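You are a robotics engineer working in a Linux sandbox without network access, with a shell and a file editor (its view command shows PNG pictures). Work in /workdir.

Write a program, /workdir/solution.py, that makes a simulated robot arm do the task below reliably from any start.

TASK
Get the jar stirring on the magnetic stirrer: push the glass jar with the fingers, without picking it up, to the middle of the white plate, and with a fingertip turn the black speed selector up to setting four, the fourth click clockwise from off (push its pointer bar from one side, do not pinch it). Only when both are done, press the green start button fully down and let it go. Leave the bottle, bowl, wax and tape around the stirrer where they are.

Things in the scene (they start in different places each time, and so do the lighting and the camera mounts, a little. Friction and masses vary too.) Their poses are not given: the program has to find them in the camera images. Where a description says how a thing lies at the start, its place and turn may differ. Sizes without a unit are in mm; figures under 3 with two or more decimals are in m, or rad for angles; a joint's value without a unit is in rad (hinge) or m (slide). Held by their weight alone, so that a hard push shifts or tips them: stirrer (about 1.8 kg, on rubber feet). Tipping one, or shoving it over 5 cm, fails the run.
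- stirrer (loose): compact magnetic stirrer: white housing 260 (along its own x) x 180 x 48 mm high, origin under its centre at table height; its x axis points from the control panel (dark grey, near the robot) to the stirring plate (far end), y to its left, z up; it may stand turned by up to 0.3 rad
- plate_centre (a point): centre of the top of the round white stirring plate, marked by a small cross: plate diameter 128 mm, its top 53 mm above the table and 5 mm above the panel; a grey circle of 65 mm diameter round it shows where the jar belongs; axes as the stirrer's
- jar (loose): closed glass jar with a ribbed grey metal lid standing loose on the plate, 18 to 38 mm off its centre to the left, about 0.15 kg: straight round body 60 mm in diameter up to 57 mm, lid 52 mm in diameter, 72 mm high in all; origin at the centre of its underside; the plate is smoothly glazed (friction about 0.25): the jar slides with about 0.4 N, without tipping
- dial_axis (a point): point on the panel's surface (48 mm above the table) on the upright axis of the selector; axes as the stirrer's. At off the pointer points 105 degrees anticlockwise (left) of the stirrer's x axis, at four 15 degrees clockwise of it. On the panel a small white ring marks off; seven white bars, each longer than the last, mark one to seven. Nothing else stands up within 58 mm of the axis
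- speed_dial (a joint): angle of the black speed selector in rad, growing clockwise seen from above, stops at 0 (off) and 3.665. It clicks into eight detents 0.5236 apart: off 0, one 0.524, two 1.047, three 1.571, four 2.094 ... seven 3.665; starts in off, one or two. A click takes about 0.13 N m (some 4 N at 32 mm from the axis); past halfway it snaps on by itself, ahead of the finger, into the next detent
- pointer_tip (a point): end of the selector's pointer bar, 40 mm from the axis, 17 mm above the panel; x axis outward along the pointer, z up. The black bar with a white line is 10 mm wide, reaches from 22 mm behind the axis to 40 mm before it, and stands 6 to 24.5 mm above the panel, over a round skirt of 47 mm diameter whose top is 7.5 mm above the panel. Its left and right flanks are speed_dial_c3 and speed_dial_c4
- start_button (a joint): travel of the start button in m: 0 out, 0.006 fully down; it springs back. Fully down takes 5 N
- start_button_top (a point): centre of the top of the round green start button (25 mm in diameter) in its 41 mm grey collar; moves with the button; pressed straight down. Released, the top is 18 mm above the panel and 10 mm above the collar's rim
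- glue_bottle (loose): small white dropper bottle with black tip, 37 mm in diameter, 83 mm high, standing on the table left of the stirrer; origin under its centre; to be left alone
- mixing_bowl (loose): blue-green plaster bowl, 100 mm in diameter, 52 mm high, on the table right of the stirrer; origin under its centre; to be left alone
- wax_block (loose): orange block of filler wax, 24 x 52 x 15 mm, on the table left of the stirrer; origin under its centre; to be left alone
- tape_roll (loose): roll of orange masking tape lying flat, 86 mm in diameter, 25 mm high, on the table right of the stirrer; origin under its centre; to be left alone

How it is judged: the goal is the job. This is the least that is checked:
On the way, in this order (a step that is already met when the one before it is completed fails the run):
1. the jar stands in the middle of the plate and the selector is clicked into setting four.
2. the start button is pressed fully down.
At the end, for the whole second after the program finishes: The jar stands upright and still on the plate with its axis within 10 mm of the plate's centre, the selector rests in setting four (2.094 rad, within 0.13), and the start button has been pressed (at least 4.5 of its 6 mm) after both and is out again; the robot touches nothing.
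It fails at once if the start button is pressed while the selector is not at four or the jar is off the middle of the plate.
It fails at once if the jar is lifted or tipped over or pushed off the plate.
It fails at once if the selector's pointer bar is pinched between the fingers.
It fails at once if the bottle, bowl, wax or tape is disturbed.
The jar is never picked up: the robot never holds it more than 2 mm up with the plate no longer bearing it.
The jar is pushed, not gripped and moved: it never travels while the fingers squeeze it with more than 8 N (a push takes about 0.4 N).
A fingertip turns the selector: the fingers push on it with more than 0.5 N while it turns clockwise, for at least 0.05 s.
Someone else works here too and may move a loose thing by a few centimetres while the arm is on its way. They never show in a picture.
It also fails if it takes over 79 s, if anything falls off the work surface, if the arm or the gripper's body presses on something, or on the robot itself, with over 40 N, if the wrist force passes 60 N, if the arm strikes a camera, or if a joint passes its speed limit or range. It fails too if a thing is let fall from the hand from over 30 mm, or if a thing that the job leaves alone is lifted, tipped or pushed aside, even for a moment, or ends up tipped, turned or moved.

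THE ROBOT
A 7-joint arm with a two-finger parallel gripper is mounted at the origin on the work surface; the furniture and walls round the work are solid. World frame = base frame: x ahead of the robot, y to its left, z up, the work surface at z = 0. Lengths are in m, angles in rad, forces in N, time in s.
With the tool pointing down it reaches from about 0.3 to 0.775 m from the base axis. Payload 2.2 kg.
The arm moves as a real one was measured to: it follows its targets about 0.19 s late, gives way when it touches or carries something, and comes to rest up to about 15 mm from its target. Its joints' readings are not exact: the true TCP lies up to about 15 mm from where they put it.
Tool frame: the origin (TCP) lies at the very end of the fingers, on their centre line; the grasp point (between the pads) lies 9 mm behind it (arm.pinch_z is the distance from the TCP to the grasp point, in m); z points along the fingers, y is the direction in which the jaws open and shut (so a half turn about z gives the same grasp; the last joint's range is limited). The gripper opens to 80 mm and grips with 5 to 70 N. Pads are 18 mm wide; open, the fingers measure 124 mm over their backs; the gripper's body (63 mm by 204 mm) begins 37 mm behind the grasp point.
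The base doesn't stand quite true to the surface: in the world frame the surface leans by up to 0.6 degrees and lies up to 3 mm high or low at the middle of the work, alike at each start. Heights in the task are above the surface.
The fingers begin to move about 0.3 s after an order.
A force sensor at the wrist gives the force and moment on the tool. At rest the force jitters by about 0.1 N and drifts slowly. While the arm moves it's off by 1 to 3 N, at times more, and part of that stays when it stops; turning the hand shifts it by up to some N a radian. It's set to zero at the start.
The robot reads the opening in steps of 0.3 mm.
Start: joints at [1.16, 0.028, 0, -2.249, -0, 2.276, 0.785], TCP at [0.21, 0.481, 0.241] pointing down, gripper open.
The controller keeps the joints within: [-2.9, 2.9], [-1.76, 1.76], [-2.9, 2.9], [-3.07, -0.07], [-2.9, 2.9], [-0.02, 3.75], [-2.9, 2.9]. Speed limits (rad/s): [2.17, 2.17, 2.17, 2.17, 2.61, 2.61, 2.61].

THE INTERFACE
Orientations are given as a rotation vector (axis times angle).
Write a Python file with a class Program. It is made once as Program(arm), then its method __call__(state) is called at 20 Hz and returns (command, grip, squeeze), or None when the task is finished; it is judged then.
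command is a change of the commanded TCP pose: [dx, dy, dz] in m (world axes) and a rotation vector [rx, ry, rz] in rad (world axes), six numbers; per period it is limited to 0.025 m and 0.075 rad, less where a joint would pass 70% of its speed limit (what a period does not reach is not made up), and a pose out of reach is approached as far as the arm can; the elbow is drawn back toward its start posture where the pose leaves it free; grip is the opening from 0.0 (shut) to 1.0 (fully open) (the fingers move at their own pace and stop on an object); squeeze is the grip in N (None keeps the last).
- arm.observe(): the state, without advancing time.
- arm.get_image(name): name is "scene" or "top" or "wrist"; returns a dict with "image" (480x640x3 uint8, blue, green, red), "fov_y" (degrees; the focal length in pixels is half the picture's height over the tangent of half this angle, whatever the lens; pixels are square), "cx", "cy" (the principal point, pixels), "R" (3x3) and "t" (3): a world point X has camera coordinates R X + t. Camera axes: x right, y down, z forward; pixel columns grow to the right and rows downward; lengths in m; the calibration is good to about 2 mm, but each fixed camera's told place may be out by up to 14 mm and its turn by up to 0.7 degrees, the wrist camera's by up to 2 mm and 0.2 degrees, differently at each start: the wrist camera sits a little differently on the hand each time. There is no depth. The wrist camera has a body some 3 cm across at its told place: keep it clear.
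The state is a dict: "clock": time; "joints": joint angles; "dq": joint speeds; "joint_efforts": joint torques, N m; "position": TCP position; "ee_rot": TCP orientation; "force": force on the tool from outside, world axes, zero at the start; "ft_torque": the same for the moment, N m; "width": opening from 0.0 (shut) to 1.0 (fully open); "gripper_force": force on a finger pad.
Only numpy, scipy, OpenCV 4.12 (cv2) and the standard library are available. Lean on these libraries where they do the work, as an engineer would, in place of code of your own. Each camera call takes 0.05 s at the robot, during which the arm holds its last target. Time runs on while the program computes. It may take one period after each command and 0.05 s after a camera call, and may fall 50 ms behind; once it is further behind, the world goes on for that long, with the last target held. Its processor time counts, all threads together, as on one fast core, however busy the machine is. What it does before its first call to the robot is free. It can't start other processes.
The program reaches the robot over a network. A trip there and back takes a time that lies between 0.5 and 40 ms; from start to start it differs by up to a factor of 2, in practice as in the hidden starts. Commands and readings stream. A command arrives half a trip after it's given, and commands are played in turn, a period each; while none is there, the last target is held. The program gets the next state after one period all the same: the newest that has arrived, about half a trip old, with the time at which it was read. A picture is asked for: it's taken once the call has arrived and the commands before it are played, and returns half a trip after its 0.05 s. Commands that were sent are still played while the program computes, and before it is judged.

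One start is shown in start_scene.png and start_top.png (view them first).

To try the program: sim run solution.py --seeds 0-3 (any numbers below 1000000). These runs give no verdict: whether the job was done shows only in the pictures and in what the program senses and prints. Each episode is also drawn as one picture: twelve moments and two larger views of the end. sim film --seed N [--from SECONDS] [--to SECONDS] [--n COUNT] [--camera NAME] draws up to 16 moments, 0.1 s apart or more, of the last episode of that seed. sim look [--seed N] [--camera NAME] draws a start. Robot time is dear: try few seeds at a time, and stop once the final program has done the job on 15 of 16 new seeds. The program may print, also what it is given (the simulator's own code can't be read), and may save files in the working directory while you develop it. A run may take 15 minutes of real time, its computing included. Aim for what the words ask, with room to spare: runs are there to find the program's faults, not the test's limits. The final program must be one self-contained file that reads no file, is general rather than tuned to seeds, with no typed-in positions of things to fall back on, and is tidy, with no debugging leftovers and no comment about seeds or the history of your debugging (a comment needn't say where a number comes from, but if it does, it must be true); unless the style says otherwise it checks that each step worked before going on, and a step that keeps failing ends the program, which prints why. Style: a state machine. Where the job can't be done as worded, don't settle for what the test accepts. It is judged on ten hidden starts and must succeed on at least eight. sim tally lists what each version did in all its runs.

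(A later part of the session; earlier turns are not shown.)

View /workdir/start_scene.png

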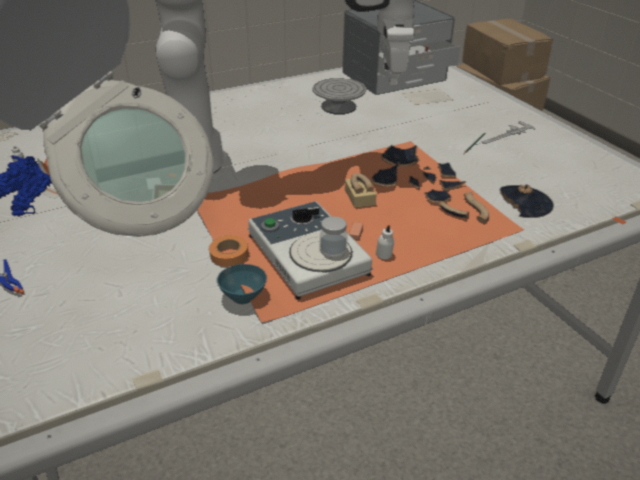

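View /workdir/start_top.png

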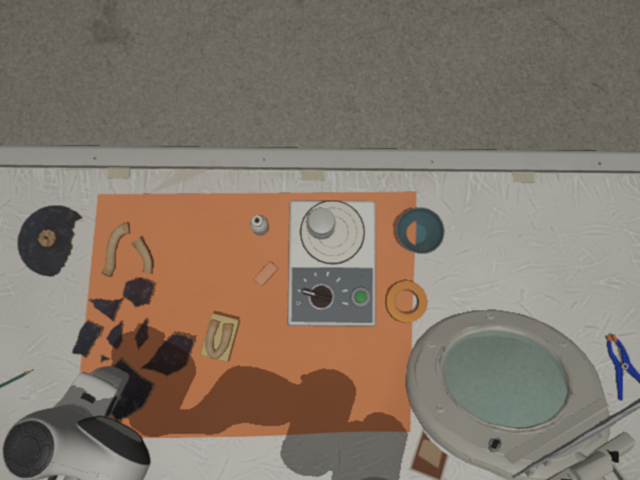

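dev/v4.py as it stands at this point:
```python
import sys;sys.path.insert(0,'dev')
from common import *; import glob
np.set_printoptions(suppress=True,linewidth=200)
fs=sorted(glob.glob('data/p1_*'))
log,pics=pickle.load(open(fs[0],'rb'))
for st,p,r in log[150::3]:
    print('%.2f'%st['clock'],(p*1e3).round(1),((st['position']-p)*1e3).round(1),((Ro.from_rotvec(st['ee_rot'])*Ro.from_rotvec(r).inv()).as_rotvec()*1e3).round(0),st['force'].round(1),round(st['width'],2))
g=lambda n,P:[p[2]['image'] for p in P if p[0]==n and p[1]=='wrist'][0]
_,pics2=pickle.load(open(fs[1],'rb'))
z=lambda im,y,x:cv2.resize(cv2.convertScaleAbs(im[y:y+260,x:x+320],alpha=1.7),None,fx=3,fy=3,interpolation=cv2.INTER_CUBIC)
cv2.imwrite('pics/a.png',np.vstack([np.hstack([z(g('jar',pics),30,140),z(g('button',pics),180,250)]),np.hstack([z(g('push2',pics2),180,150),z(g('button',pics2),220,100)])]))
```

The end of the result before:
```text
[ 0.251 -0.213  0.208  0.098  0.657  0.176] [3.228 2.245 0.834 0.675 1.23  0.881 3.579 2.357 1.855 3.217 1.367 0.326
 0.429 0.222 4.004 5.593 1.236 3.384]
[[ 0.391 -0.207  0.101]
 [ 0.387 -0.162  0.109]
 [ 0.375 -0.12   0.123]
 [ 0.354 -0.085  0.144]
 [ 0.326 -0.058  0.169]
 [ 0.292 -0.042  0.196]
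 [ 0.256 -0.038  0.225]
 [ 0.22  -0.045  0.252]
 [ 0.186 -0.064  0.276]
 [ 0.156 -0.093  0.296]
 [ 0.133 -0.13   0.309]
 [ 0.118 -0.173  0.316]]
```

```bash
cd /workdir; cat > solution.py <<'E'
"""Get the jar stirring: centre the jar, click the selector to four, press start.

The top camera finds the stirrer roughly. From then on the wrist camera fits a contour
model of the stirrer several times a second, and every motion is planned in the stirrer's
frame, so that the errors of the joints' readings cancel.

    FIND -> INSPECT -> PUSH_JAR  -> INSPECT     INSPECT measures the jar and the selector
                    -> TURN_DIAL -> INSPECT     and picks the first step not yet done.
                    -> PRESS     -> INSPECT     A step that goes wrong leads to RETREAT,
                    -> DONE                     and a step that keeps failing to FAILED.

Stirrer frame: origin on the table under the plate's centre, x from panel to plate, y left.
"""
from collections import Counter, deque
from enum import Enum, auto

import cv2
import numpy as np
from scipy.optimize import least_squares
from scipy.spatial.transform import Rotation

# Shape of the stirrer and the jar (m, rad).
HOUSING = (-0.195, 0.065, 0.090)        # near x, far x, half width
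PANEL = (-0.1869, -0.0738, 0.0835)
PANEL_Z, PLATE_Z = 0.048, 0.053
PLATE_R, RIM_R, PLATE_EDGE_Z = 0.064, 0.068, 0.0512
DIAL = np.array([-0.1348, 0.022])
SKIRT_R, DIAL_RING_R = 0.0235, 0.0261
TICK_R, TICK_HALF_WIDTH = 0.050, 0.0016
BAR_LENGTH, BAR_HALF_WIDTH, BAR_TOP_Z = 0.040, 0.005, 0.0725
OFF_ANGLE, CLICK, WANTED_SETTING = np.radians(105), np.radians(30), 4
BUTTON = np.array([-0.1348, -0.058])
BUTTON_R, BUTTON_Z, BUTTON_TRAVEL = 0.0125, 0.066, 0.006
JAR_R, LID_R, LID_Z = 0.030, 0.0255, 0.125
LIQUID_R, LIQUID_BOTTOM_Z = 0.027, 0.056

# The robot.
PERIOD, LAG, TIME_LIMIT = 0.05, 0.22, 79.0
MAX_OPENING = 0.080
TIP_HALF = np.array([0.009, 0.015])     # shut fingertips, along the tool's x and y
HAND_YAW_RANGE = (-1.3, 3.4)            # keeps the last joint off its stops

# How the job is done.
VIEW_Z, CLEAR_Z = 0.225, 0.160          # TCP heights for looking and for passing over the jar
FAST, CAREFUL = 0.20, 0.05              # m/s
BUMP_FORCE = 6.0                        # a force that free motion does not explain
CRADLE_GAP = 0.024                      # the jar rides between the two pads' edges
PUSH_Z, PUSH_SPEED = 0.093, 0.016       # pads on the glass, hand well above the lid
JAR_AIM, JAR_ACCEPT = 0.004, 0.007
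TURN_Z, TURN_SPEED = 0.0625, 0.014      # tip between the skirt's top and the bar's top
TURN_SKEW = np.radians(-20)             # the same corner of the tip leads all the way
TURN_FORCE = 13.0
PRESS_YAW = np.pi + 0.2                 # world yaw: hand's end angled away from the robot's right
PRESS_FORCE, PRESS_SPEED = 8.5, 0.008


class State(Enum):
    FIND = auto()
    INSPECT = auto()
    PUSH_JAR = auto()
    TURN_DIAL = auto()
    PRESS = auto()
    RETREAT = auto()
    DONE = auto()
    FAILED = auto()


MAX_TRIES = {State.FIND: 4, State.PUSH_JAR: 4, State.TURN_DIAL: 4, State.PRESS: 3, State.RETREAT: 6}
TIME_NEEDED = {State.PUSH_JAR: 12.0, State.TURN_DIAL: 12.0, State.PRESS: 9.0, State.INSPECT: 4.0}


class StepFailed(Exception):
    """The current step cannot go on; the message says why."""


# ---------------------------------------------------------------- geometry

def unit(angle):
    return np.stack([np.cos(angle), np.sin(angle)], axis=-1)


def at_height(xy, z):
    xy = np.asarray(xy, float)
    return np.concatenate([xy, np.full(xy.shape[:-1] + (1,), z)], axis=-1)


def limited(vector, length):
    return vector * min(1.0, length / max(np.linalg.norm(vector), 1e-12))


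def pointing_down(yaw):
    """Tool orientation with the fingers down and the tool's x axis at this yaw."""
    return Rotation.from_euler("xz", [np.pi, yaw])


def pointer_angle(setting):
    return OFF_ANGLE - CLICK * setting


class Pose:
    """A rigid frame in the world."""

    def __init__(self, rotation, origin):
        self.rotation, self.origin = rotation, np.asarray(origin, float)
        self.matrix = rotation.as_matrix()
        self.yaw = np.arctan2(self.matrix[1, 0], self.matrix[0, 0])

    def to_world(self, points):
        return points @ self.matrix.T + self.origin

    def to_local(self, points):
        return (points - self.origin) @ self.matrix

    def moved(self, delta):
        return Pose(Rotation.from_rotvec(delta[3:]) * self.rotation, self.origin + delta[:3])


# ---------------------------------------------------------------- vision

class Picture:
    """An image with its calibration and a mask of the pixels that show the scene."""

    def __init__(self, shot):
        self.image = shot["image"]
        self.R, self.t = np.asarray(shot["R"]), np.asarray(shot["t"])
        focal = self.image.shape[0] / 2 / np.tan(np.radians(shot["fov_y"]) / 2)
        self.K = np.array([[focal, 0, shot["cx"]], [0, focal, shot["cy"]], [0, 0, 1]])
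        self.eye = -self.R.T @ self.t
        self.grey = cv2.GaussianBlur(cv2.cvtColor(self.image, cv2.COLOR_BGR2GRAY).astype(np.float32), (0, 0), 0.7)
        self.free = np.zeros(self.grey.shape, np.float32)
        self.free[6:-6, 6:-6] = 1

    def project(self, points):
        seen = (points @ self.R.T + self.t) @ self.K.T
        return seen[..., :2] / np.maximum(seen[..., 2:], 1e-3)

    def hide(self, points):
        """Mask the outline of a convex body given by world points."""
        hull = cv2.convexHull(self.project(points).astype(np.int32))
        cv2.fillConvexPoly(self.free, hull, 0)

    def hide_gripper(self, tool, opening):
        def slab(half_x, ys, z):
            return [(x, y, z) for x in (-half_x, half_x) for y in ys]

        for side in (-1, 1):
            inner = side * (opening / 2 - 0.003)
            finger = (slab(0.013, (inner, inner + side * 0.021), 0.001)
                      + slab(0.014, (inner, inner + side * 0.034), -0.046))
            self.hide(tool.to_world(np.array(finger)))
        self.hide(tool.to_world(np.array(slab(0.035, (-0.1, 0.1), -0.044) + slab(0.035, (-0.1, 0.1), -0.07))))

    def from_above(self, image, corner, size, cell, z):
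        """The image resampled on a level plane; columns run along x and rows along y."""
        plane = self.R @ np.array([[cell, 0, corner[0]], [0, cell, corner[1]], [0, 0, z]])
        plane[:, 2] += self.t
        return cv2.warpPerspective(image, self.K @ plane, (size, size), flags=cv2.INTER_LINEAR | cv2.WARP_INVERSE_MAP)


def sample(image, pixels):
    """Bilinear samples at a two-dimensional array of pixel positions; zero outside."""
    return cv2.remap(image, pixels.astype(np.float32), None, cv2.INTER_LINEAR)


def edge_directions(brightness):
    """Gradient of the log brightness, saturating so that light and shade count alike."""
    smooth = cv2.GaussianBlur(np.log(brightness.astype(np.float32) + 10), (0, 0), 0.9)
    gradient = np.dstack([cv2.Sobel(smooth, -1, 1, 0), cv2.Sobel(smooth, -1, 0, 1)])
    return gradient / (np.linalg.norm(gradient, axis=2, keepdims=True) + 0.5)


def stirrer_template(yaw, cell):
    """Edge directions of the stirrer's top, drawn with the plate's centre in the middle."""
    reach = int(0.22 / cell)
    grid = np.stack(np.meshgrid(*[np.arange(-reach, reach + 1) * cell] * 2), axis=-1)
    x, y = grid @ unit(yaw), grid @ unit(yaw + np.pi / 2)
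    drawing = np.full(x.shape, 200)
    drawing[(x > PANEL[0]) & (x < PANEL[1]) & (abs(y) < PANEL[2])] = 80
    drawing[np.hypot(x - DIAL[0], y - DIAL[1]) < SKIRT_R] = 25
    drawing[abs(np.hypot(x, y) - (PLATE_R + RIM_R) / 2) < (RIM_R - PLATE_R) / 2] = 70
    return edge_directions(drawing)


def search_stirrer(picture, centre, radius, cell=0.003):
    """Rough pose of the stirrer within a radius of a point, and how well it matches (0 to 1)."""
    corner = np.asarray(centre[:2]) - radius - 0.22
    size = int(2 * (radius + 0.22) / cell) + 1
    blurred = cv2.GaussianBlur(picture.grey, (0, 0), 0.8)
    free = cv2.erode(picture.from_above(picture.free, corner, size, cell, PANEL_Z), np.ones((5, 5)))
    edges = edge_directions(picture.from_above(blurred, corner, size, cell, PANEL_Z)) * free[..., None]
    best_score, best_pose = -np.inf, None
    for yaw in np.arange(-0.45, 0.46, 0.05):
        template = stirrer_template(yaw, cell)
        scores = cv2.matchTemplate(edges, template, cv2.TM_CCORR) / np.sum(template ** 2)
        _, score, _, place = cv2.minMaxLoc(scores)
        if score > best_score:
            origin = corner + (np.array(place) + template.shape[0] // 2) * cell
            best_score, best_pose = score, Pose(Rotation.from_euler("z", yaw), at_height(origin, 0))
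    return best_pose, best_score


def stirrer_contours():
    """Points on the stirrer's sharp edges, and at each the direction from dark to bright."""
    points, normals = [], []

    def line(start, end, normal, count):
        points.append(at_height(np.linspace(start, end, count + 2)[1:-1], PANEL_Z))
        normals.append(np.tile(normal, (count, 1)))

    def circle(centre, radius, z, sign, count):
        outward = unit(np.linspace(0, 2 * np.pi, count, endpoint=False))
        points.append(at_height(centre + radius * outward, z))
        normals.append(sign * outward)

    near, far, side = PANEL
    line((near, -side), (near, side), (-1, 0), 36)
    line((far, -side), (far, side), (1, 0), 36)
    line((near, side), (far, side), (0, 1), 26)
    line((near, -side), (far, -side), (0, -1), 26)
    circle(0, RIM_R, PANEL_Z, 1, 61)
    circle(0, PLATE_R, PLATE_EDGE_Z, -1, 41)
    circle(DIAL, DIAL_RING_R, PANEL_Z + 0.001, -1, 19)
    for setting in range(1, 8):
        along = unit(pointer_angle(setting))
        for across in unit(pointer_angle(setting) + np.array([-1, 1]) * np.pi / 2):
            middle = DIAL + TICK_R * along + TICK_HALF_WIDTH * across
            line(middle - 0.002 * along, middle + 0.002 * along, -across, 2)
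    return np.vstack(points), at_height(np.vstack(normals), 0)


CONTOUR, CONTOUR_NORMALS = stirrer_contours()


def match_contours(picture, pose, reach):
    """For each contour point: the nearby edge pixel, its normal, and whether it is in view and found."""
    def shifted(direction):
        return picture.project(pose.to_world(CONTOUR + 1e-4 * direction))

    pixels = shifted(0)
    normals = (shifted(np.cross([0, 0, 1], CONTOUR_NORMALS)) - pixels)[:, ::-1] * [1, -1]
    normals *= np.sign(np.sum(normals * (shifted(CONTOUR_NORMALS) - pixels), axis=1, keepdims=True))
    normals /= np.linalg.norm(normals, axis=1, keepdims=True) + 1e-12
    offsets = np.arange(-reach - 1, reach + 1.1, 0.5)
    rays = pixels[:, None] + offsets[None, :, None] * normals[:, None]
    profiles = sample(picture.grey, rays)
    rise = (profiles[:, 4:] - profiles[:, :-4]) / (profiles[:, 4:] + profiles[:, :-4] + 20)
    offsets = offsets[2:-2]
    strongest = np.argmax(rise * np.exp(-0.5 * (offsets / reach) ** 2), axis=1)
    slope = np.maximum(profiles[:, 4:] - profiles[:, :-4], 0) ** 2
    slope *= abs(offsets - offsets[strongest, None]) <= 1.5
    shift = slope @ offsets / (slope.sum(axis=1) + 1e-9)
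    in_view = sample(picture.free, rays).min(axis=1) > 0.5
    found = in_view & (rise[np.arange(len(rise)), strongest] > 0.06)
    return pixels + shift[:, None] * normals, normals, in_view, found


def fit_stirrer(picture, guess, reaches):
    """Refine the stirrer's pose on its contours; also returns the share of them that agree."""
    prior = np.array([100, 100, 100, 100, 100, 100])    # px of cost per m or rad of change
    delta = np.zeros(6)
    for reach in reaches:
        edges, normals, in_view, found = match_contours(picture, guess.moved(delta), reach)
        if found.sum() < 20:
            return guess, 0.0

        def misfit(change):
            pixels = picture.project(guess.moved(change).to_world(CONTOUR[found]))
            return np.r_[np.sum((pixels - edges[found]) * normals[found], axis=1), prior * change]

        fit = least_squares(misfit, delta, loss="cauchy", f_scale=reach / 5, x_scale=0.01, max_nfev=10, ftol=1e-3)
        delta = fit.x
    return guess.moved(delta), np.sum(abs(fit.fun[:-6]) < 1.2) / in_view.sum()


def find_jar(picture, stirrer):
    """The jar's place on the plate, from its lid's rim and the liquid's near edge, and a score."""
    colour = cv2.GaussianBlur(np.log(picture.image.astype(np.float32) + 10), (0, 0), 1.2)
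    gx, gy = cv2.Sobel(colour, -1, 1, 0, scale=1 / 8), cv2.Sobel(colour, -1, 0, 1, scale=1 / 8)
    xx, yy, xy = (cv2.transform(product, np.ones((1, 3))) for product in (gx * gx, gy * gy, gx * gy))
    strength = np.maximum(xx + yy, 1.5 * cv2.GaussianBlur(xx + yy, (0, 0), 2.5)) + 1e-4
    bearing = np.dstack([xx - yy, 2 * xy]) * (picture.free / strength)[..., None]    # doubled edge angle
    eye = stirrer.to_local(picture.eye)[:2]

    def agreement(places, radius, z, angles):
        facing = np.arctan2(*(eye - places).T[::-1])[:, None] + angles
        ring, ahead = (picture.project(stirrer.to_world(at_height(places[:, None] + radius * unit(facing + turn), z)))
                       for turn in (0, 0.01))
        along = ahead - ring
        expected = -unit(2 * np.arctan2(along[..., 1], along[..., 0]))
        return np.sum(sample(bearing, ring) * expected, axis=(1, 2)), sample(picture.free, ring).sum(axis=1)

    def best(centre, radius, cell):
        steps = np.arange(-radius, radius + cell / 2, cell)
        places = np.stack(np.meshgrid(steps, steps), axis=-1).reshape(-1, 2)
        places = centre + places[np.linalg.norm(places, axis=1) <= radius]
        lid, lid_seen = agreement(places, LID_R, LID_Z, np.linspace(0, 2 * np.pi, 48, endpoint=False))
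        base, base_seen = agreement(places, LIQUID_R, LIQUID_BOTTOM_Z, np.linspace(-1.2, 1.2, 20))
        scores = (lid + base) / np.maximum(lid_seen + base_seen, 45)
        return places[np.argmax(scores)], scores.max()

    rough, _ = best(np.zeros(2), PLATE_R - 0.008, 0.0015)
    return best(rough, 0.003, 0.0003)


def read_selector(picture, stirrer):
    """The selector's position in clicks from off, from its white line, and that line's contrast."""
    settings = np.arange(-0.3, 7.31, 0.05)
    along, across = unit(pointer_angle(settings)), unit(pointer_angle(settings) + np.pi / 2)
    line = DIAL + along[:, None] * np.linspace(0.018, 0.036, 13)[:, None]
    left, middle, right = (
        sample(picture.grey, picture.project(stirrer.to_world(at_height(line + side * across[:, None], BAR_TOP_Z))))
        for side in (0.0033, 0, -0.0033))
    contrast = np.log((middle + 10) / (np.maximum(left, right) + 10))
    scores = np.percentile(contrast, 25, axis=1)
    return settings[np.argmax(scores)], scores.max()


def button_in_place(picture, stirrer):
    """Whether the button's top shows green where the model puts it."""
    ring = at_height(BUTTON + 0.7 * BUTTON_R * unit(np.linspace(0, 2 * np.pi, 24)), BUTTON_Z)
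    blue, green, red = sample(picture.image, picture.project(stirrer.to_world(ring))[None])[0].T.astype(float)
    return np.mean(green > 1.15 * np.maximum(blue, red)) > 0.8


# ---------------------------------------------------------------- motion

class Servo:
    """Turns a reference pose into commands, trimming out what friction and load hold back."""

    GAIN, MAX_TRIM = 2.2, 0.02

    def __init__(self, state):
        self.position = np.array(state["position"])
        self.rotation = Rotation.from_rotvec(state["ee_rot"])
        self.trim = np.zeros(3)
        self.trail = deque(maxlen=12)

    def command(self, state, position, rotation):
        self.trail.append(np.r_[state["clock"], position])
        trail = np.array(self.trail)
        due = np.array([np.interp(state["clock"] - LAG, trail[:, 0], axis) for axis in trail[:, 1:].T])
        speed = np.linalg.norm(position - due) / LAG
        gain = self.GAIN / (1 + (speed / 0.08) ** 2)
        self.trim = limited(self.trim + gain * PERIOD * (due - state["position"]), self.MAX_TRIM)
        shift = limited(position + self.trim - self.position, 0.02)
        turn = limited((rotation * self.rotation.inv()).as_rotvec(), 0.06)
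        self.position = self.position + shift
        self.rotation = Rotation.from_rotvec(turn) * self.rotation
        return np.r_[shift, turn]


def tip_on_bar(angle, sense):
    """Where the shut fingertips stand to touch the pointer bar at this angle.

    sense is 1 to push it clockwise and -1 to push it back.
    """
    along, flank = unit(angle), unit(angle + sense * np.pi / 2)
    axes = unit(TURN_SKEW + np.array([0, np.pi / 2]))
    corners = np.array([[1, 1], [1, -1], [-1, 1], [-1, -1]]) * TIP_HALF @ axes
    if sense < 0:
        centre = (BAR_LENGTH - 0.006) * along
        return DIAL + centre + (BAR_HALF_WIDTH + np.max(corners @ flank)) * flank
    radius = np.interp(angle, np.radians([15, 70]), [0.034, 0.028])
    overhang = (BAR_LENGTH - radius) * np.tan(max(angle - TURN_SKEW - np.pi / 2, 0))
    return DIAL + radius * along + (BAR_HALF_WIDTH + overhang) * flank - corners[1]


class Program:
    def __init__(self, arm):
        self.arm = arm
        self.handlers = {
            State.FIND: self.find, State.INSPECT: self.inspect, State.PUSH_JAR: self.push_jar,
            State.TURN_DIAL: self.turn_dial, State.PRESS: self.press, State.RETREAT: self.retreat}
        self.tries = Counter()
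        self.state = self.servo = self.eye_on_tool = None
        self.stirrer = self.jar = self.setting = None
        self.goal = None                # TCP reference, in the stirrer's frame
        self.yaw = None                 # the hand's yaw, in the world
        self.view_yaw = np.pi / 2       # the hand's yaw for the next inspection, in the stirrer's frame
        self.grip = 1.0
        self.rest_force = np.zeros(3)
        self.last_look = 0.0
        self.started = False
        self.trouble = "nothing went wrong, but the result was not confirmed"
        self.commands = self.machine()

    def __call__(self, state):
        self.state = state
        return next(self.commands, None)

    def report(self, message):
        print(f"{self.state['clock']:5.1f} s  {message}")

    def machine(self):
        """Run the states; each handler yields commands and returns the next state."""
        self.servo = Servo(self.state)
        self.yaw = self.tool().yaw
        current = State.FIND
        while current not in (State.DONE, State.FAILED):
            self.tries[current] += 1
            if self.tries[current] > MAX_TRIES.get(current, np.inf):
                self.report(f"giving up after {self.tries[current] - 1} tries of {current.name}: {self.trouble}")
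                current = State.FAILED
            elif self.state["clock"] + TIME_NEEDED.get(current, 0) > TIME_LIMIT:
                self.report(f"giving up: no time left for {current.name}")
                current = State.FAILED
            else:
                try:
                    current = yield from self.handlers[current]()
                except StepFailed as failure:
                    self.trouble = str(failure)
                    self.report(f"{current.name} failed: {failure}")
                    current = State.FIND if current in (State.FIND, State.RETREAT) else State.RETREAT
        self.report(current.name)

    # ------------------------------------------------------------ sensing

    def tool(self):
        return Pose(Rotation.from_rotvec(self.state["ee_rot"]), self.state["position"])

    def tip(self):
        """The TCP's place in the stirrer's frame."""
        return self.stirrer.to_local(self.state["position"])

    def force(self):
        return self.state["force"] - self.rest_force

    def wrist_picture(self):
        picture = Picture(self.arm.get_image("wrist"))
        self.state = self.arm.observe()
        self.last_look = self.state["clock"]
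        camera = Pose(Rotation.from_matrix(picture.R.T), picture.eye)
        if self.eye_on_tool is None:
            tool = self.tool()
            self.eye_on_tool = tool.to_local(picture.eye)
            self.tool_on_camera = Pose(camera.rotation.inv() * tool.rotation, camera.to_local(tool.origin))
        tool = Pose(camera.rotation * self.tool_on_camera.rotation, camera.to_world(self.tool_on_camera.origin))
        picture.hide_gripper(tool, self.state["width"] * MAX_OPENING)
        return picture

    def track(self):
        """Update the stirrer's pose from a new wrist picture, and return the picture."""
        for _ in range(2):
            picture = self.wrist_picture()
            pose, agreement = fit_stirrer(picture, self.stirrer, (10, 4))
            if agreement > 0.5:
                self.stirrer = pose
                return picture
        raise StepFailed(f"the stirrer is not where it was ({agreement:.0%} of its outline fits)")

    def relocate(self):
        """Search a wrist picture for the stirrer, leaving the hand where it is; returns the picture."""
        picture = self.wrist_picture()
        pose, agreement = fit_stirrer(picture, self.stirrer, (10, 6, 3))
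        if agreement < 0.7:
            rough, _ = search_stirrer(picture, self.stirrer.origin, 0.10)
            pose, agreement = fit_stirrer(picture, rough, (10, 8, 5, 3))
        if agreement < 0.6:
            raise StepFailed("the wrist camera does not see the stirrer")
        self.goal = pose.to_local(self.stirrer.to_world(self.goal))
        self.stirrer = pose
        return picture

    # ------------------------------------------------------------ moving

    def step(self, tracking=False, max_force=None):
        """One period of servoing toward the goal."""
        if max_force is not None and np.linalg.norm(self.force()) > max_force:
            raise StepFailed(f"unexpected force of {np.linalg.norm(self.force()):.1f} N")
        if tracking and self.state["clock"] - self.last_look > 0.35:
            self.track()
        command = self.servo.command(self.state, self.stirrer.to_world(self.goal), pointing_down(self.yaw))
        yield command, self.grip, 20.0

    def follow(self, points, speed, yaw=None, **watch):
        """Move the goal through points of the stirrer's frame, easing in and out."""
        path = np.vstack([self.goal, points])
        travelled = np.r_[0, np.cumsum(np.linalg.norm(np.diff(path, axis=0), axis=1))]
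        yaws = (self.yaw, self.yaw if yaw is None else yaw)
        count = int(max(travelled[-1] / speed, abs(yaws[1] - yaws[0]) / 1.0) / PERIOD) + 1
        progress = np.cumsum(np.convolve(np.ones(count), np.ones(7)))
        for share in progress / progress[-1]:
            self.goal = np.array([np.interp(share * travelled[-1], travelled, axis) for axis in path.T])
            self.yaw = np.interp(share, (0, 1), yaws)
            yield from self.step(**watch)

    def settle(self, tolerance=0.0015, patience=1.5, **watch):
        """Wait for the TCP to come to rest at the goal."""
        deadline, calm = self.state["clock"] + patience, 0
        while calm < 3 and self.state["clock"] < deadline:
            yield from self.step(**watch)
            calm = calm + 1 if np.linalg.norm(self.tip() - self.goal) < tolerance else 0

    def hover(self, xy, z, yaw):
        """Travel above everything to a point, and take up the stirrer's pose from there."""
        yield from self.follow(at_height(xy, z), FAST, yaw)
        yield from self.settle(0.004, 0.8)
        picture = self.track()
        self.rest_force = self.state["force"]
        return picture

    def lower(self, z, speed=CAREFUL):
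        """Go straight down to a height where nothing should be touched."""
        watch = dict(tracking=True, max_force=BUMP_FORCE)
        yield from self.follow(at_height(self.goal[:2], z), speed, **watch)
        yield from self.settle(**watch)
        if np.linalg.norm(self.tip() - self.goal) > 0.004:
            raise StepFailed("the fingers did not reach their place")
        self.rest_force = self.state["force"]

    def rise(self, back_off=(0, 0)):
        """Back away sideways from what was touched, then go straight up."""
        xy = self.goal[:2] + back_off
        if np.any(back_off):
            yield from self.follow(at_height(xy, self.goal[2]), CAREFUL)
        yield from self.follow(at_height(xy, max(CLEAR_Z, self.goal[2])), FAST)

    # ------------------------------------------------------------ states

    def find(self):
        """Find the stirrer roughly in the top camera's picture."""
        if self.eye_on_tool is None:
            self.wrist_picture()
        picture = Picture(self.arm.get_image("top"))
        within_reach = (0.4, 0.0), 0.45
        pose, score = search_stirrer(picture, *within_reach, cell=0.004)
        yield np.zeros(6), self.grip, 20.0
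        if score < 0.45:
            raise StepFailed(f"the top camera does not see the stirrer (match {score:.2f})")
        self.stirrer = pose
        self.goal = self.tip()
        self.report(f"stirrer found near {pose.origin[:2].round(3)}, turned {pose.yaw:.2f} (match {score:.2f})")
        return State.INSPECT

    def viewpoint(self):
        """The TCP's place from which the wrist camera sees both the jar and the selector."""
        back, aside = unit(self.view_yaw), unit(self.view_yaw - np.pi / 2)
        eye = 0.08 * back + (DIAL / 2 @ aside) * aside
        return at_height(eye - self.eye_on_tool[0] * back - self.eye_on_tool[1] * aside, VIEW_Z)

    def inspect(self):
        """Measure the jar and the selector from above, and choose the next step."""
        for _ in range(3):
            yield from self.follow(self.viewpoint(), FAST, self.stirrer.yaw + self.view_yaw)
            yield from self.settle(0.008, 0.8)
            picture = self.relocate()
            if np.linalg.norm(self.tip() - self.viewpoint()) < 0.025:
                break
        self.jar, jar_score = find_jar(picture, self.stirrer)
        clicks, contrast = read_selector(picture, self.stirrer)
        self.setting = int(round(clicks))
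        offset = np.linalg.norm(self.jar)
        self.report(f"jar at {(1000 * self.jar).round(1)} mm (score {jar_score:.2f}), "
                    f"selector at {clicks:.2f} (contrast {contrast:.2f})")
        if jar_score < 0.25:
            raise StepFailed("the jar is not seen on the plate")
        if contrast < 0.3:
            raise StepFailed("the selector's line is not seen")

        if offset > (JAR_AIM if self.tries[State.PUSH_JAR] < 2 and not self.started else JAR_ACCEPT):
            self.trouble, self.started = f"the jar is {1000 * offset:.0f} mm off centre", False
            return State.PUSH_JAR
        if abs(clicks - WANTED_SETTING) > 0.25:
            self.trouble, self.started = f"the selector stands at {clicks:.1f}", False
            return State.TURN_DIAL
        if not button_in_place(picture, self.stirrer):
            raise StepFailed("the start button is not seen")
        return State.DONE if self.started else State.PRESS

    def push_jar(self):
        """Push the jar to the centre in the notch between the slightly opened fingers."""
        outward = self.jar / np.linalg.norm(self.jar)
        yaw = self.stirrer.yaw + np.arctan2(outward[1], outward[0])
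        yaw = (yaw - HAND_YAW_RANGE[0]) % (2 * np.pi) + HAND_YAW_RANGE[0]
        if yaw > HAND_YAW_RANGE[1]:
            yaw -= np.pi
        stand_off = TIP_HALF[0] + np.sqrt(JAR_R ** 2 - (CRADLE_GAP / 2) ** 2)
        self.grip = CRADLE_GAP / MAX_OPENING
        picture = yield from self.hover(self.jar + (stand_off + 0.010) * outward, CLEAR_Z, yaw)
        jar, score = find_jar(picture, self.stirrer)
        self.report(f"hover jar {(1000 * jar).round(1)} {score:.2f}")
        if score > 0.3 and np.linalg.norm(jar - self.jar) > 0.006:
            raise StepFailed("the jar has been moved")
        yield from self.lower(PUSH_Z)
        watch = dict(tracking=True, max_force=BUMP_FORCE)
        yield from self.follow(at_height(stand_off * outward, PUSH_Z), PUSH_SPEED, **watch)
        yield from self.settle(0.001, 1.0, **watch)
        yield from self.rise(0.012 * outward)
        self.view_yaw = np.pi + TURN_SKEW
        return State.INSPECT

    def turn_dial(self):
        """Push the pointer bar round with the shut fingertips until it snaps into four."""
        if self.setting > WANTED_SETTING + 1:
            raise StepFailed("the selector is too near the start button to be pushed back safely")
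        sense = 1 if self.setting <= WANTED_SETTING else -1
        start = pointer_angle(self.setting)
        end = pointer_angle(WANTED_SETTING) + sense * np.radians(5)     # the detent does the rest
        self.grip = 0.0
        self.view_yaw = np.pi + TURN_SKEW
        beside = tip_on_bar(start, sense) + 0.009 * unit(start + sense * np.pi / 2)
        yaw = self.stirrer.yaw + self.view_yaw
        yield from self.hover(beside, CLEAR_Z, yaw)
        yield from self.follow(at_height(beside, BAR_TOP_Z + 0.015), 2 * CAREFUL, tracking=True, max_force=BUMP_FORCE)
        yield from self.settle(0.002, tracking=True, max_force=BUMP_FORCE)
        yield from self.lower(TURN_Z, CAREFUL / 2)
        arc = [at_height(tip_on_bar(angle, sense), TURN_Z) for angle in np.linspace(start, end, 30)]
        watch = dict(tracking=True, max_force=TURN_FORCE)
        yield from self.follow(arc, TURN_SPEED, **watch)
        yield from self.settle(**watch)
        yield from self.rise(0.007 * unit(end + sense * np.pi / 2))
        return State.INSPECT

    def press(self):
        """Press the start button down to its stop and let it go."""
        self.grip = 0.0
        yield from self.hover(BUTTON, CLEAR_Z, PRESS_YAW)
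        yield from self.lower(BUTTON_Z + 0.010, 2 * CAREFUL)
        bottom = BUTTON_Z - BUTTON_TRAVEL
        while self.force()[2] < PRESS_FORCE:
            if self.goal[2] < bottom - 0.012:
                raise StepFailed("the button's stop was not felt")
            self.goal = self.goal - [0, 0, PRESS_SPEED * PERIOD]
            yield from self.step(tracking=True, max_force=3 * PRESS_FORCE)
        self.goal = at_height(BUTTON, self.tip()[2])
        for _ in range(6):
            yield from self.step(max_force=3 * PRESS_FORCE)
        self.track()
        tip = self.tip()
        self.report(f"button pressed {1000 * (BUTTON_Z - tip[2]):.1f} mm down with {self.force()[2]:.1f} N")
        if abs(tip[2] - bottom) > 0.004 or np.linalg.norm(tip[:2] - BUTTON) > 0.008:
            raise StepFailed("the fingers stopped elsewhere than at the button's stop")
        self.started = True
        yield from self.rise()
        return State.INSPECT

    def retreat(self):
        """Let go of whatever went wrong, go up, and look afresh."""
        self.goal = self.tip()
        self.servo.trim[:] = 0
        yield from self.rise(limited(self.stirrer.rotation.inv().apply(self.force())[:2] / 1000, 0.004))
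        return State.INSPECT
E
cat > dev/t1.py <<'E'
import sys;sys.path.insert(0,'.')
from solution import *; import glob,pickle,time
np.set_printoptions(suppress=True,linewidth=200,precision=4)
for f in sorted(glob.glob('data/p0_*')):
    d=pickle.load(open(f,'rb'));t=time.process_time();p,s=search_stirrer(Picture(d['top']),(.4,0),.45,.004);print(p.origin,p.yaw,s,time.process_time()-t)
ims=[]
for f in sorted(glob.glob('data/p1_*')):
    log,pics=pickle.load(open(f,'rb'));pose,_=search_stirrer(Picture(pics[0][2]),(.4,0),.45,.004)
    for n,cam,c,st in pics:
        if cam!='wrist' or n=='start':continue
        t0=time.process_time()
        P=Picture(c);P.hide_gripper(Pose(Rotation.from_rotvec(st['ee_rot']),st['position']),st['width']*.08)
        _,a0=fit_stirrer(P,pose,(10,4));t1=time.process_time()
        r,s=search_stirrer(P,pose.origin,.1);t2=time.process_time();pose,a=fit_stirrer(P,r,(10,8,5,3));t3=time.process_time()
        j,js=find_jar(P,pose);t4=time.process_time()
        print(n,'%.2f %.2f %.2f'%(a0,s,a),pose.origin,pose.rotation.as_rotvec(),(j*1e3).round(1),'%.2f'%js,np.round(read_selector(P,pose),2),button_in_place(P,pose),np.diff([t0,t1,t2,t3,t4]).round(3))
        im=c['image'].copy();im[P.free<.5,2]=160
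        for q in P.project(pose.to_world(np.vstack([CONTOUR,at_height(j+LID_R*unit(np.arange(0,6.3,.3)),LID_Z)]))): cv2.circle(im,tuple(np.clip(q,-999,999).round().astype(int).tolist()),1,(0,255,0),-1)
        ims.append(im)
ims=[ims[i] for i in (0,3,5,7,11,13)]
cv2.imwrite('pics/a.png',np.vstack([np.hstack(ims[:3]),np.hstack(ims[3:])]))
E
OMP_NUM_THREADS=1 OPENBLAS_NUM_THREADS=1 python3 dev/t1.py
```

View /workdir/pics/a.png

```text
[0.594 0.21  0.   ] 0.14999999999999983 0.5988598465919495 0.14221085100000003
[0.554 0.102 0.   ] 0.04999999999999987 0.5077595114707947 0.13135324199999998
[0.606 0.19  0.   ] 0.1999999999999999 0.5558081865310669 0.12796027900000007
[0.606 0.154 0.   ] -0.20000000000000007 0.5474972724914551 0.12130808300000007
over 0.99 0.50 0.99 [0.5623 0.1038 0.004 ] [-0.0201 -0.0317  0.0561] [-20.   23.5] 0.59 [2.   1.26] True [0.013 0.072 0.013 0.092]
jar 0.98 0.32 0.98 [0.5611 0.1039 0.0036] [-0.0197 -0.0285  0.0582] [-17.9  24.1] 0.51 [-0.3  0. ] False [0.01  0.075 0.014 0.082]
panel 0.99 0.57 1.00 [0.5622 0.1091 0.0029] [-0.0151 -0.0141  0.0596] [-45.5   1. ] 0.21 [1.95 1.26] True [0.01  0.072 0.012 0.079]
dial 0.97 0.24 0.97 [0.5619 0.1145 0.0053] [-0.0075 -0.0239  0.0646] [-12.5 -57.5] 0.00 [1.95 0.  ] True [0.01  0.074 0.013 0.09 ]
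button 0.92 0.30 0.91 [0.5594 0.1133 0.0037] [-0.0162 -0.0215  0.0632] [-12.5 -57.5] 0.00 [2.   1.79] True [0.009 0.076 0.014 0.086]
push 0.91 0.33 0.92 [0.5619 0.1052 0.0052] [-0.0164 -0.0248  0.063 ] [-18.8  20.5] 0.41 [2.   1.37] False [0.011 0.074 0.013 0.091]
push2 0.86 0.36 0.86 [0.561  0.1048 0.0048] [-0.0186 -0.0244  0.0625] [-10.7  38.2] 0.46 [2.   1.18] False [0.01  0.073 0.013 0.076]
over 0.08 0.58 0.94 [0.6276 0.1373 0.0031] [-0.0196 -0.036  -0.178 ] [-1.4 22.6] 0.61 [1.   1.25] True [0.01  0.062 0.013 0.084]
jar 1.00 0.38 1.00 [0.6256 0.1375 0.0021] [-0.0168 -0.0304 -0.177 ] [-3.8 23.8] 0.48 [-0.3  0. ] False [0.008 0.063 0.013 0.075]
panel 0.98 0.45 0.98 [0.6277 0.1429 0.0025] [-0.0106 -0.0157 -0.1744] [-46.1   7.3] 0.18 [0.95 1.03] True [0.009 0.068 0.014 0.077]
dial 0.96 0.19 0.96 [0.6279 0.1478 0.0066] [-0.0038 -0.0344 -0.1686] [-12.5 -57.5] 0.00 [ 4.85 -0.  ] True [0.01  0.07  0.015 0.081]
button 0.94 0.27 0.93 [0.625  0.1476 0.0038] [-0.018  -0.026  -0.1714] [-12.5 -57.5] 0.00 [0.95 0.95] False [0.01  0.071 0.013 0.082]
push 0.73 0.31 0.94 [0.626  0.1382 0.0044] [-0.0191 -0.0277 -0.172 ] [-2.  19.6] 0.44 [1.   1.48] False [0.012 0.071 0.013 0.078]
push2 0.92 0.40 0.92 [0.6252 0.1382 0.0037] [-0.0184 -0.0281 -0.1723] [ 0.1 25.3] 0.57 [1.05 0.8 ] False [0.01  0.075 0.011 0.075]
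```

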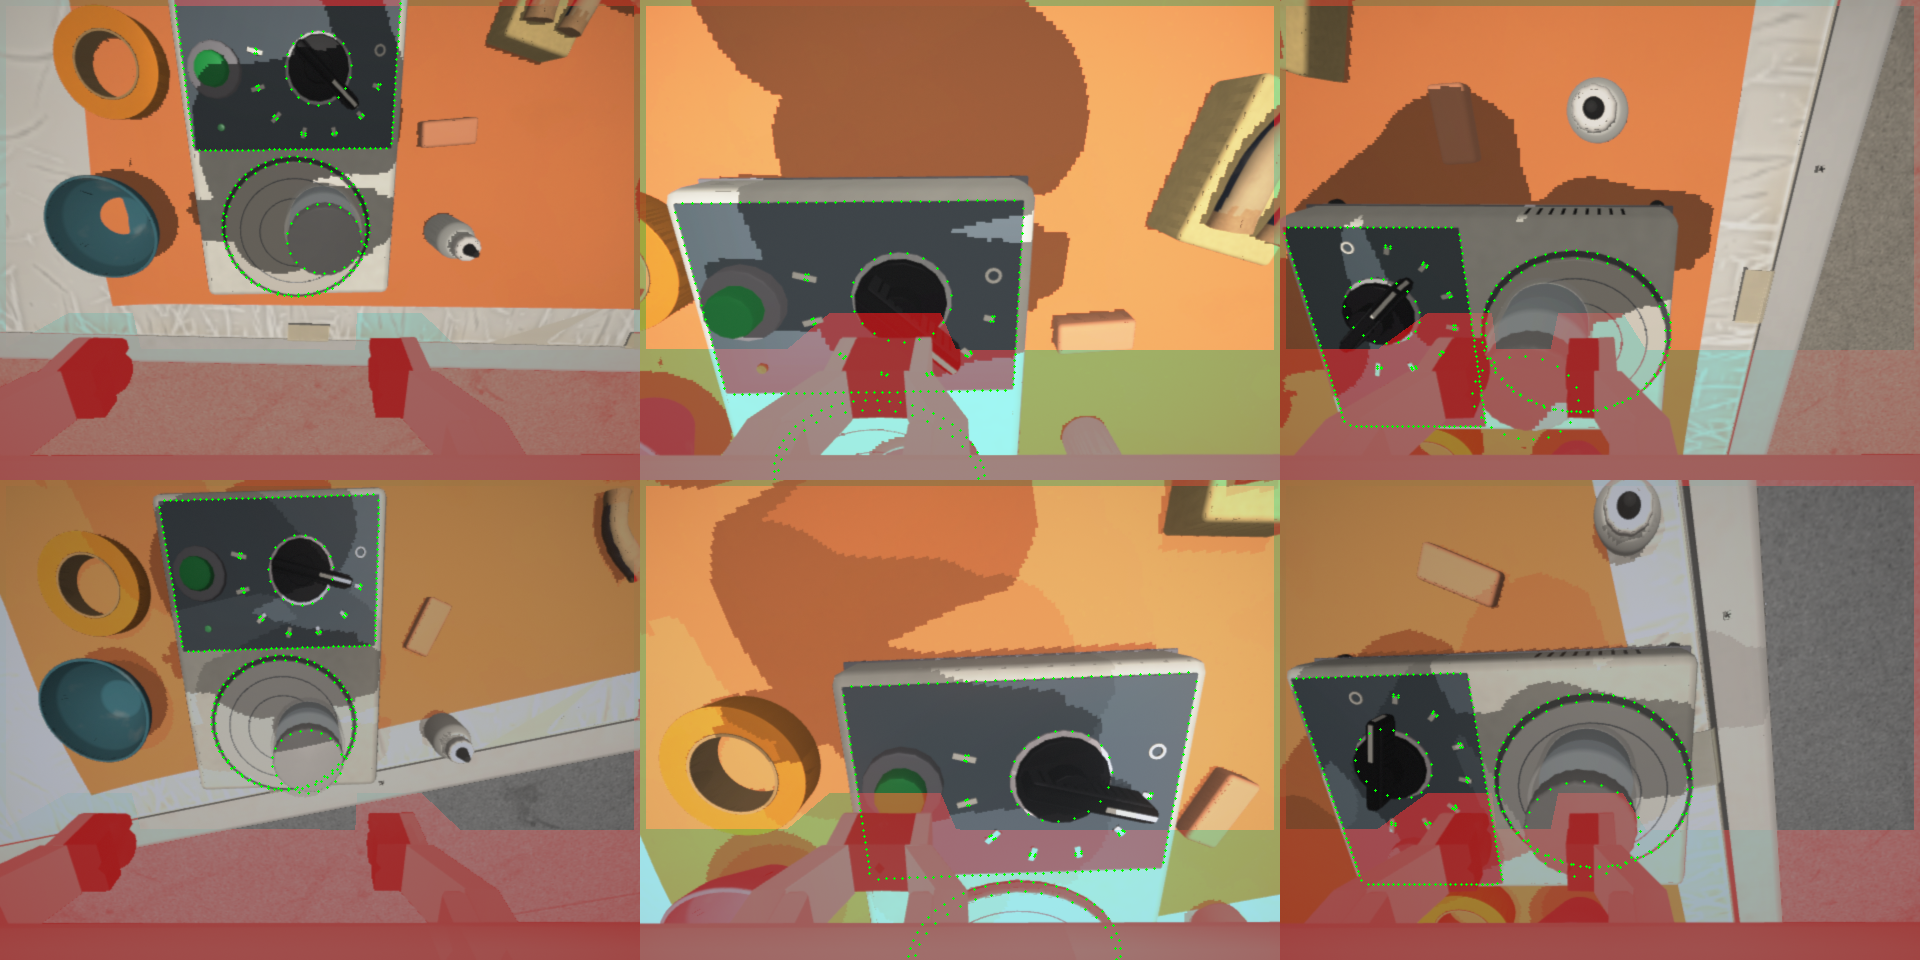

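```bash
cd /workdir; cat > dev/t2.py <<'E'
import sys;sys.path.insert(0,'.')
from solution import *; import glob,pickle,time
np.set_printoptions(suppress=True,linewidth=250,precision=4)
V,L,k1=pickle.load(open('data/calib.pkl','rb'))
rows=[]
for i in (0,5,6,7,12,13):
    c,p,n=V[i];P=Picture(c);pose,_=fit_stirrer(P,Pose(Rotation.from_rotvec(p[3:]),p[:3]),(4,3))
    j=np.array([-18,23.3] if i<7 else [-3.2,23.2])/1e3
    eye=pose.to_local(P.eye);a0=np.arctan2(*(eye[:2]-j)[::-1]);print(n,eye)
    r=[]
    for rad in (.026,.027):
      A,Z=np.meshgrid(np.linspace(-1.5,1.5,300),np.linspace(.135,.045,361))
      X=np.dstack([j+rad*unit(A+a0),Z]);im=cv2.convertScaleAbs(sample(c['image'],P.project(pose.to_world(X))),alpha=1.5)
      for z in range(45,136,5): cv2.line(im,(140,(135-z)*4),(150 if z%25 else 165,(135-z)*4),(0,0,255))
      r.append(im)
    rows.append(np.vstack(r))
cv2.imwrite('pics/a.png',np.hstack(rows))
E
python3 dev/t2.py
```

View /workdir/pics/a.png

```text
over [-0.0996  0.0163  0.3396]
push [0.0162 0.1461 0.2513]
push2 [0.0252 0.1105 0.2489]
over [-0.1131  0.0291  0.3423]
push [0.0052 0.1565 0.2518]
push2 [0.0143 0.1223 0.2473]
```

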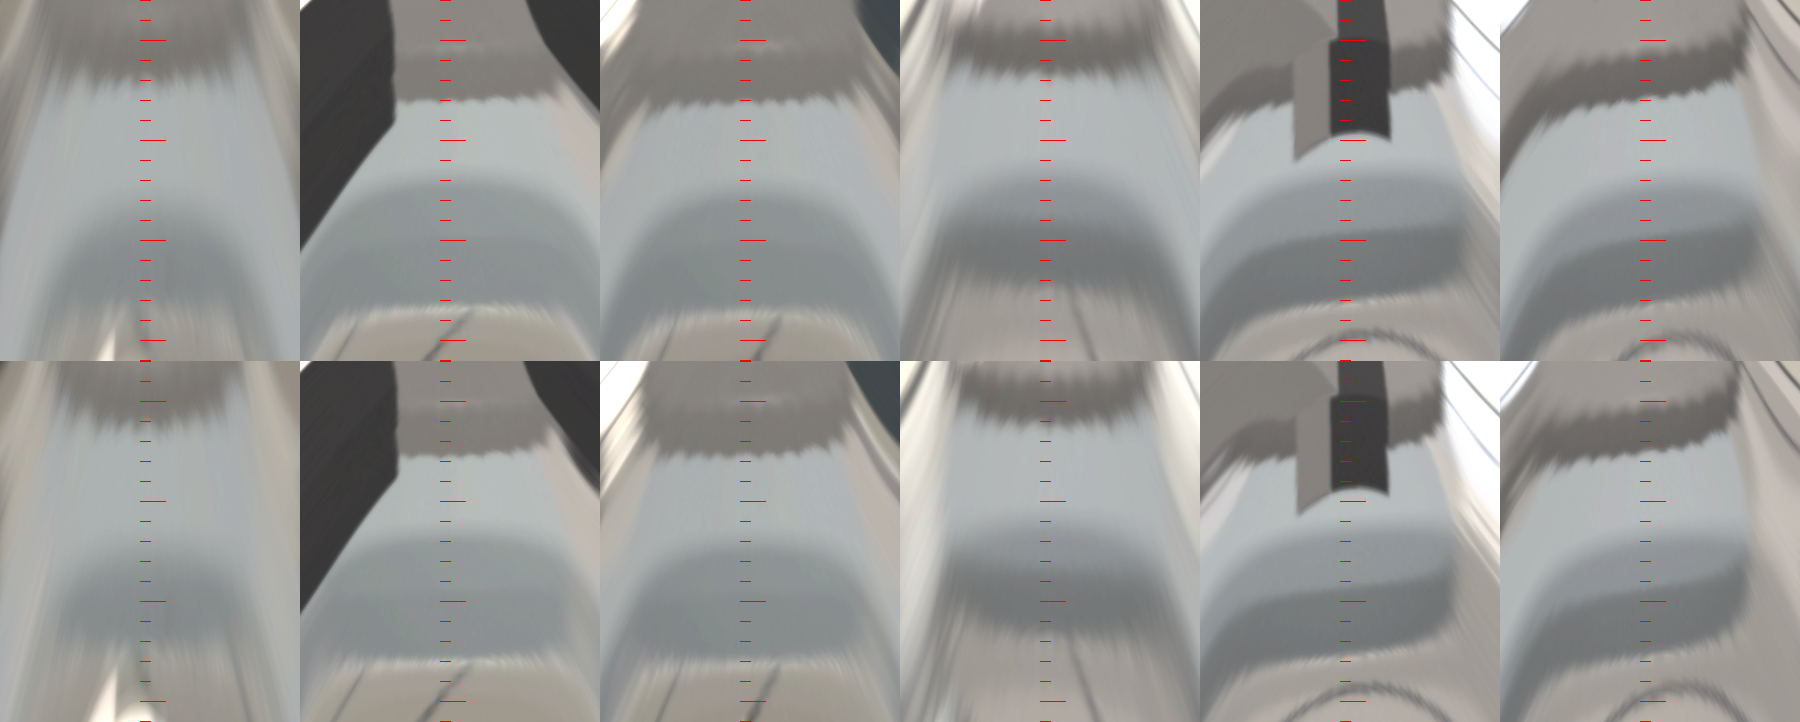

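```bash
cd /workdir; python3 - <<'E'
s=open('solution.py').read()
s=s.replace("""JAR_R, LID_R, LID_Z = 0.030, 0.0255, 0.125
LIQUID_R, LIQUID_BOTTOM_Z = 0.027, 0.056
""","""JAR_R, LID_R, LID_TOP_Z, LID_BOTTOM_Z = 0.030, 0.0257, 0.1245, 0.111
LIQUID_R, LIQUID_BOTTOM_Z = 0.026, 0.058
""")
s=s.replace("""slab(0.035, (-0.1, 0.1), -0.044) + slab(0.035, (-0.1, 0.1), -0.07)""","""slab(0.032, (-0.1, 0.1), -0.054) + slab(0.032, (-0.1, 0.1), -0.075)""")
a=s.index("def find_jar");b=s.index("def read_selector")
s=s[:a]+'''def find_jar(picture, stirrer):
    """The jar's place on the plate, from the outline of its lid and of its bluish liquid, and a score."""
    colour = cv2.GaussianBlur(np.log(picture.image.astype(np.float32) + 10), (0, 0), 1.1)
    gx, gy = cv2.Sobel(colour, -1, 1, 0, scale=1 / 8), cv2.Sobel(colour, -1, 0, 1, scale=1 / 8)

    def scale(energy, floor):
        return np.maximum(energy, 1.5 * cv2.GaussianBlur(energy, (0, 0), 2.0)) + floor

    xx, yy, xy = (cv2.transform(product, np.ones((1, 3))) for product in (gx * gx, gy * gy, gx * gy))
    any_edge = np.dstack([xx - yy, 2 * xy]) * (picture.free / scale(xx + yy, 1e-4))[..., None]
    to_blue = np.dstack([gx[..., 0] - gx[..., 2], gy[..., 0] - gy[..., 2]])
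    to_blue *= (picture.free / np.sqrt(scale(np.sum(to_blue ** 2, axis=2), 1e-4)))[..., None]
    # Edge field, multiple of the normal's angle it holds, radius, height, bearings from the camera's side.
    arcs = ((any_edge, 2, LID_R, LID_TOP_Z, np.pi + np.linspace(-1.7, 1.7, 28)),
            (any_edge, 2, LID_R, LID_BOTTOM_Z, np.linspace(-1.2, 1.2, 20)),
            (to_blue, 1, LIQUID_R, LIQUID_BOTTOM_Z, np.linspace(-1.2, 1.2, 20)))
    eye = stirrer.to_local(picture.eye)[:2]

    def best(centre, reach, cell):
        steps = np.arange(-reach, reach + cell / 2, cell)
        places = np.stack(np.meshgrid(steps, steps), axis=-1).reshape(-1, 2)
        places = centre + places[np.linalg.norm(places, axis=1) <= reach]
        facing = np.arctan2(*(eye - places).T[::-1])[:, None]
        total = seen = 0
        for field, multiple, radius, z, bearings in arcs:
            arc = picture.project(stirrer.to_world(at_height(places[:, None] + radius * unit(facing + bearings), z)))
            along = np.gradient(arc, axis=1)
            inward = np.arctan2(along[..., 1], along[..., 0]) - np.pi / 2
            total = total + np.sum(sample(field, arc) * unit(multiple * inward), axis=(1, 2))
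            seen = seen + sample(picture.free, arc).sum(axis=1)
        scores = total / np.maximum(seen, 45)
        return places[np.argmax(scores)], scores.max()

    rough, _ = best(np.zeros(2), PLATE_R - 0.008, 0.0012)
    return best(rough, 0.003, 0.0003)


'''+s[b:]
s=s.replace("if score < 0.45:","if score < 0.35:")
open('solution.py','w').write(s)
E
sed -i 's/LID_Z/LID_TOP_Z/' dev/t1.py; OMP_NUM_THREADS=1 OPENBLAS_NUM_THREADS=1 python3 dev/t1.py
cat > dev/wrap.py <<'E'

# ---- development wrapper: logs states and pictures
import pickle as _pk, time as _tm
_Base = Program
class _Arm:
    def __init__(s, arm, owner): s.a=arm; s.o=owner
    def observe(s): return s.a.observe()
    def get_image(s, n):
        d=s.a.get_image(n); s.o._pics.append((n,d,dict(s.o.state),None if s.o.stirrer is None else np.r_[s.o.stirrer.origin,s.o.stirrer.rotation.as_rotvec()],len(s.o._msg))); return d
class Program(_Base):
    def __init__(s, arm):
        s._pics=[];s._log=[];s._msg=[];s._id=int(_tm.time()*1e4)%10**9
        super().__init__(_Arm(arm,s)); print('log',s._id)
    def report(s,m):
        s._msg.append((s.state['clock'],m)); super().report(m)
    def __call__(s, st):
        r=super().__call__(st)
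        if s.stirrer is not None: s._log.append(np.r_[st['clock'],s.goal,s.tip(),s.force(),s.servo.trim,st['width'],s.stirrer.origin,s.stirrer.yaw,st['joints'],s.yaw])
        if r is None: _pk.dump((np.array(s._log),s._pics,s._msg),open('/workdir/data/r_%d.pkl'%s._id,'wb'))
        return r
E
cat solution.py dev/wrap.py > dev/run.py
```

```text
[0.594 0.21  0.   ] 0.14999999999999983 0.5988598465919495 0.126110294
[0.554 0.102 0.   ] 0.04999999999999987 0.5077595114707947 0.11788735000000006
[0.606 0.19  0.   ] 0.1999999999999999 0.5558081865310669 0.11930801999999996
[0.606 0.154 0.   ] -0.20000000000000007 0.5474972724914551 0.122851834
over 0.99 0.50 0.99 [0.5623 0.1038 0.004 ] [-0.0201 -0.0317  0.0561] [-18.2  23.5] 0.77 [2.   1.26] True [0.014 0.076 0.012 0.102]
jar 0.98 0.32 0.98 [0.5611 0.1039 0.0036] [-0.0197 -0.0285  0.0582] [-18.2  23.2] 0.48 [-0.3  0. ] False [0.01  0.071 0.013 0.094]
panel 0.98 0.60 0.98 [0.5624 0.1093 0.0034] [-0.0142 -0.0177  0.0604] [-40.7  25. ] 0.23 [1.95 1.24] True [0.011 0.073 0.011 0.095]
dial 0.97 0.29 0.97 [0.5617 0.1143 0.0046] [-0.0092 -0.02    0.064 ] [-10.4 -57.8] 0.00 [1.95 0.  ] True [0.01  0.069 0.013 0.1  ]
button 0.90 0.45 0.90 [0.5591 0.1136 0.0025] [-0.0133 -0.0146  0.0649] [-48.2  11.8] 0.13 [2.   1.77] True [0.01  0.073 0.014 0.098]
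push 0.87 0.35 0.87 [0.5619 0.1051 0.0054] [-0.0195 -0.0253  0.0633] [-18.2  23.5] 0.58 [2.   1.36] False [0.011 0.074 0.014 0.101]
push2 0.84 0.39 0.84 [0.5609 0.1045 0.0048] [-0.0231 -0.025   0.0628] [-17.3  23.8] 0.78 [2.05 1.19] False [0.009 0.071 0.013 0.093]
over 0.08 0.58 0.94 [0.6276 0.1373 0.0031] [-0.0196 -0.036  -0.178 ] [-2.  22.9] 0.77 [1.   1.25] True [0.012 0.076 0.015 0.096]
jar 1.00 0.38 1.00 [0.6256 0.1375 0.0021] [-0.0168 -0.0304 -0.177 ] [-2.6 23.2] 0.63 [-0.3  0. ] False [0.009 0.07  0.013 0.094]
panel 0.98 0.48 0.98 [0.6278 0.143  0.0026] [-0.0092 -0.0163 -0.1735] [-48.2   6.1] 0.16 [0.95 1.04] True [0.01  0.07  0.013 0.099]
dial 0.96 0.23 0.96 [0.6274 0.148  0.0053] [-0.     -0.026  -0.1682] [-10.4 -57.8] 0.00 [ 4.8 -0. ] True [0.01  0.066 0.013 0.093]
button 0.95 0.35 0.95 [0.6246 0.1481 0.0023] [-0.0132 -0.0178 -0.1695] [-52.4   0.4] 0.15 [0.95 0.97] False [0.01  0.067 0.012 0.093]
push 0.94 0.33 0.95 [0.626  0.1381 0.0047] [-0.0232 -0.0286 -0.1714] [-1.4 22.6] 0.47 [1.   1.46] False [0.012 0.071 0.012 0.09 ]
push2 0.91 0.41 0.91 [0.6252 0.1382 0.0038] [-0.0179 -0.0287 -0.1724] [-1.4 23.2] 0.74 [1.05 0.81] False [0.008 0.067 0.012 0.092]
```

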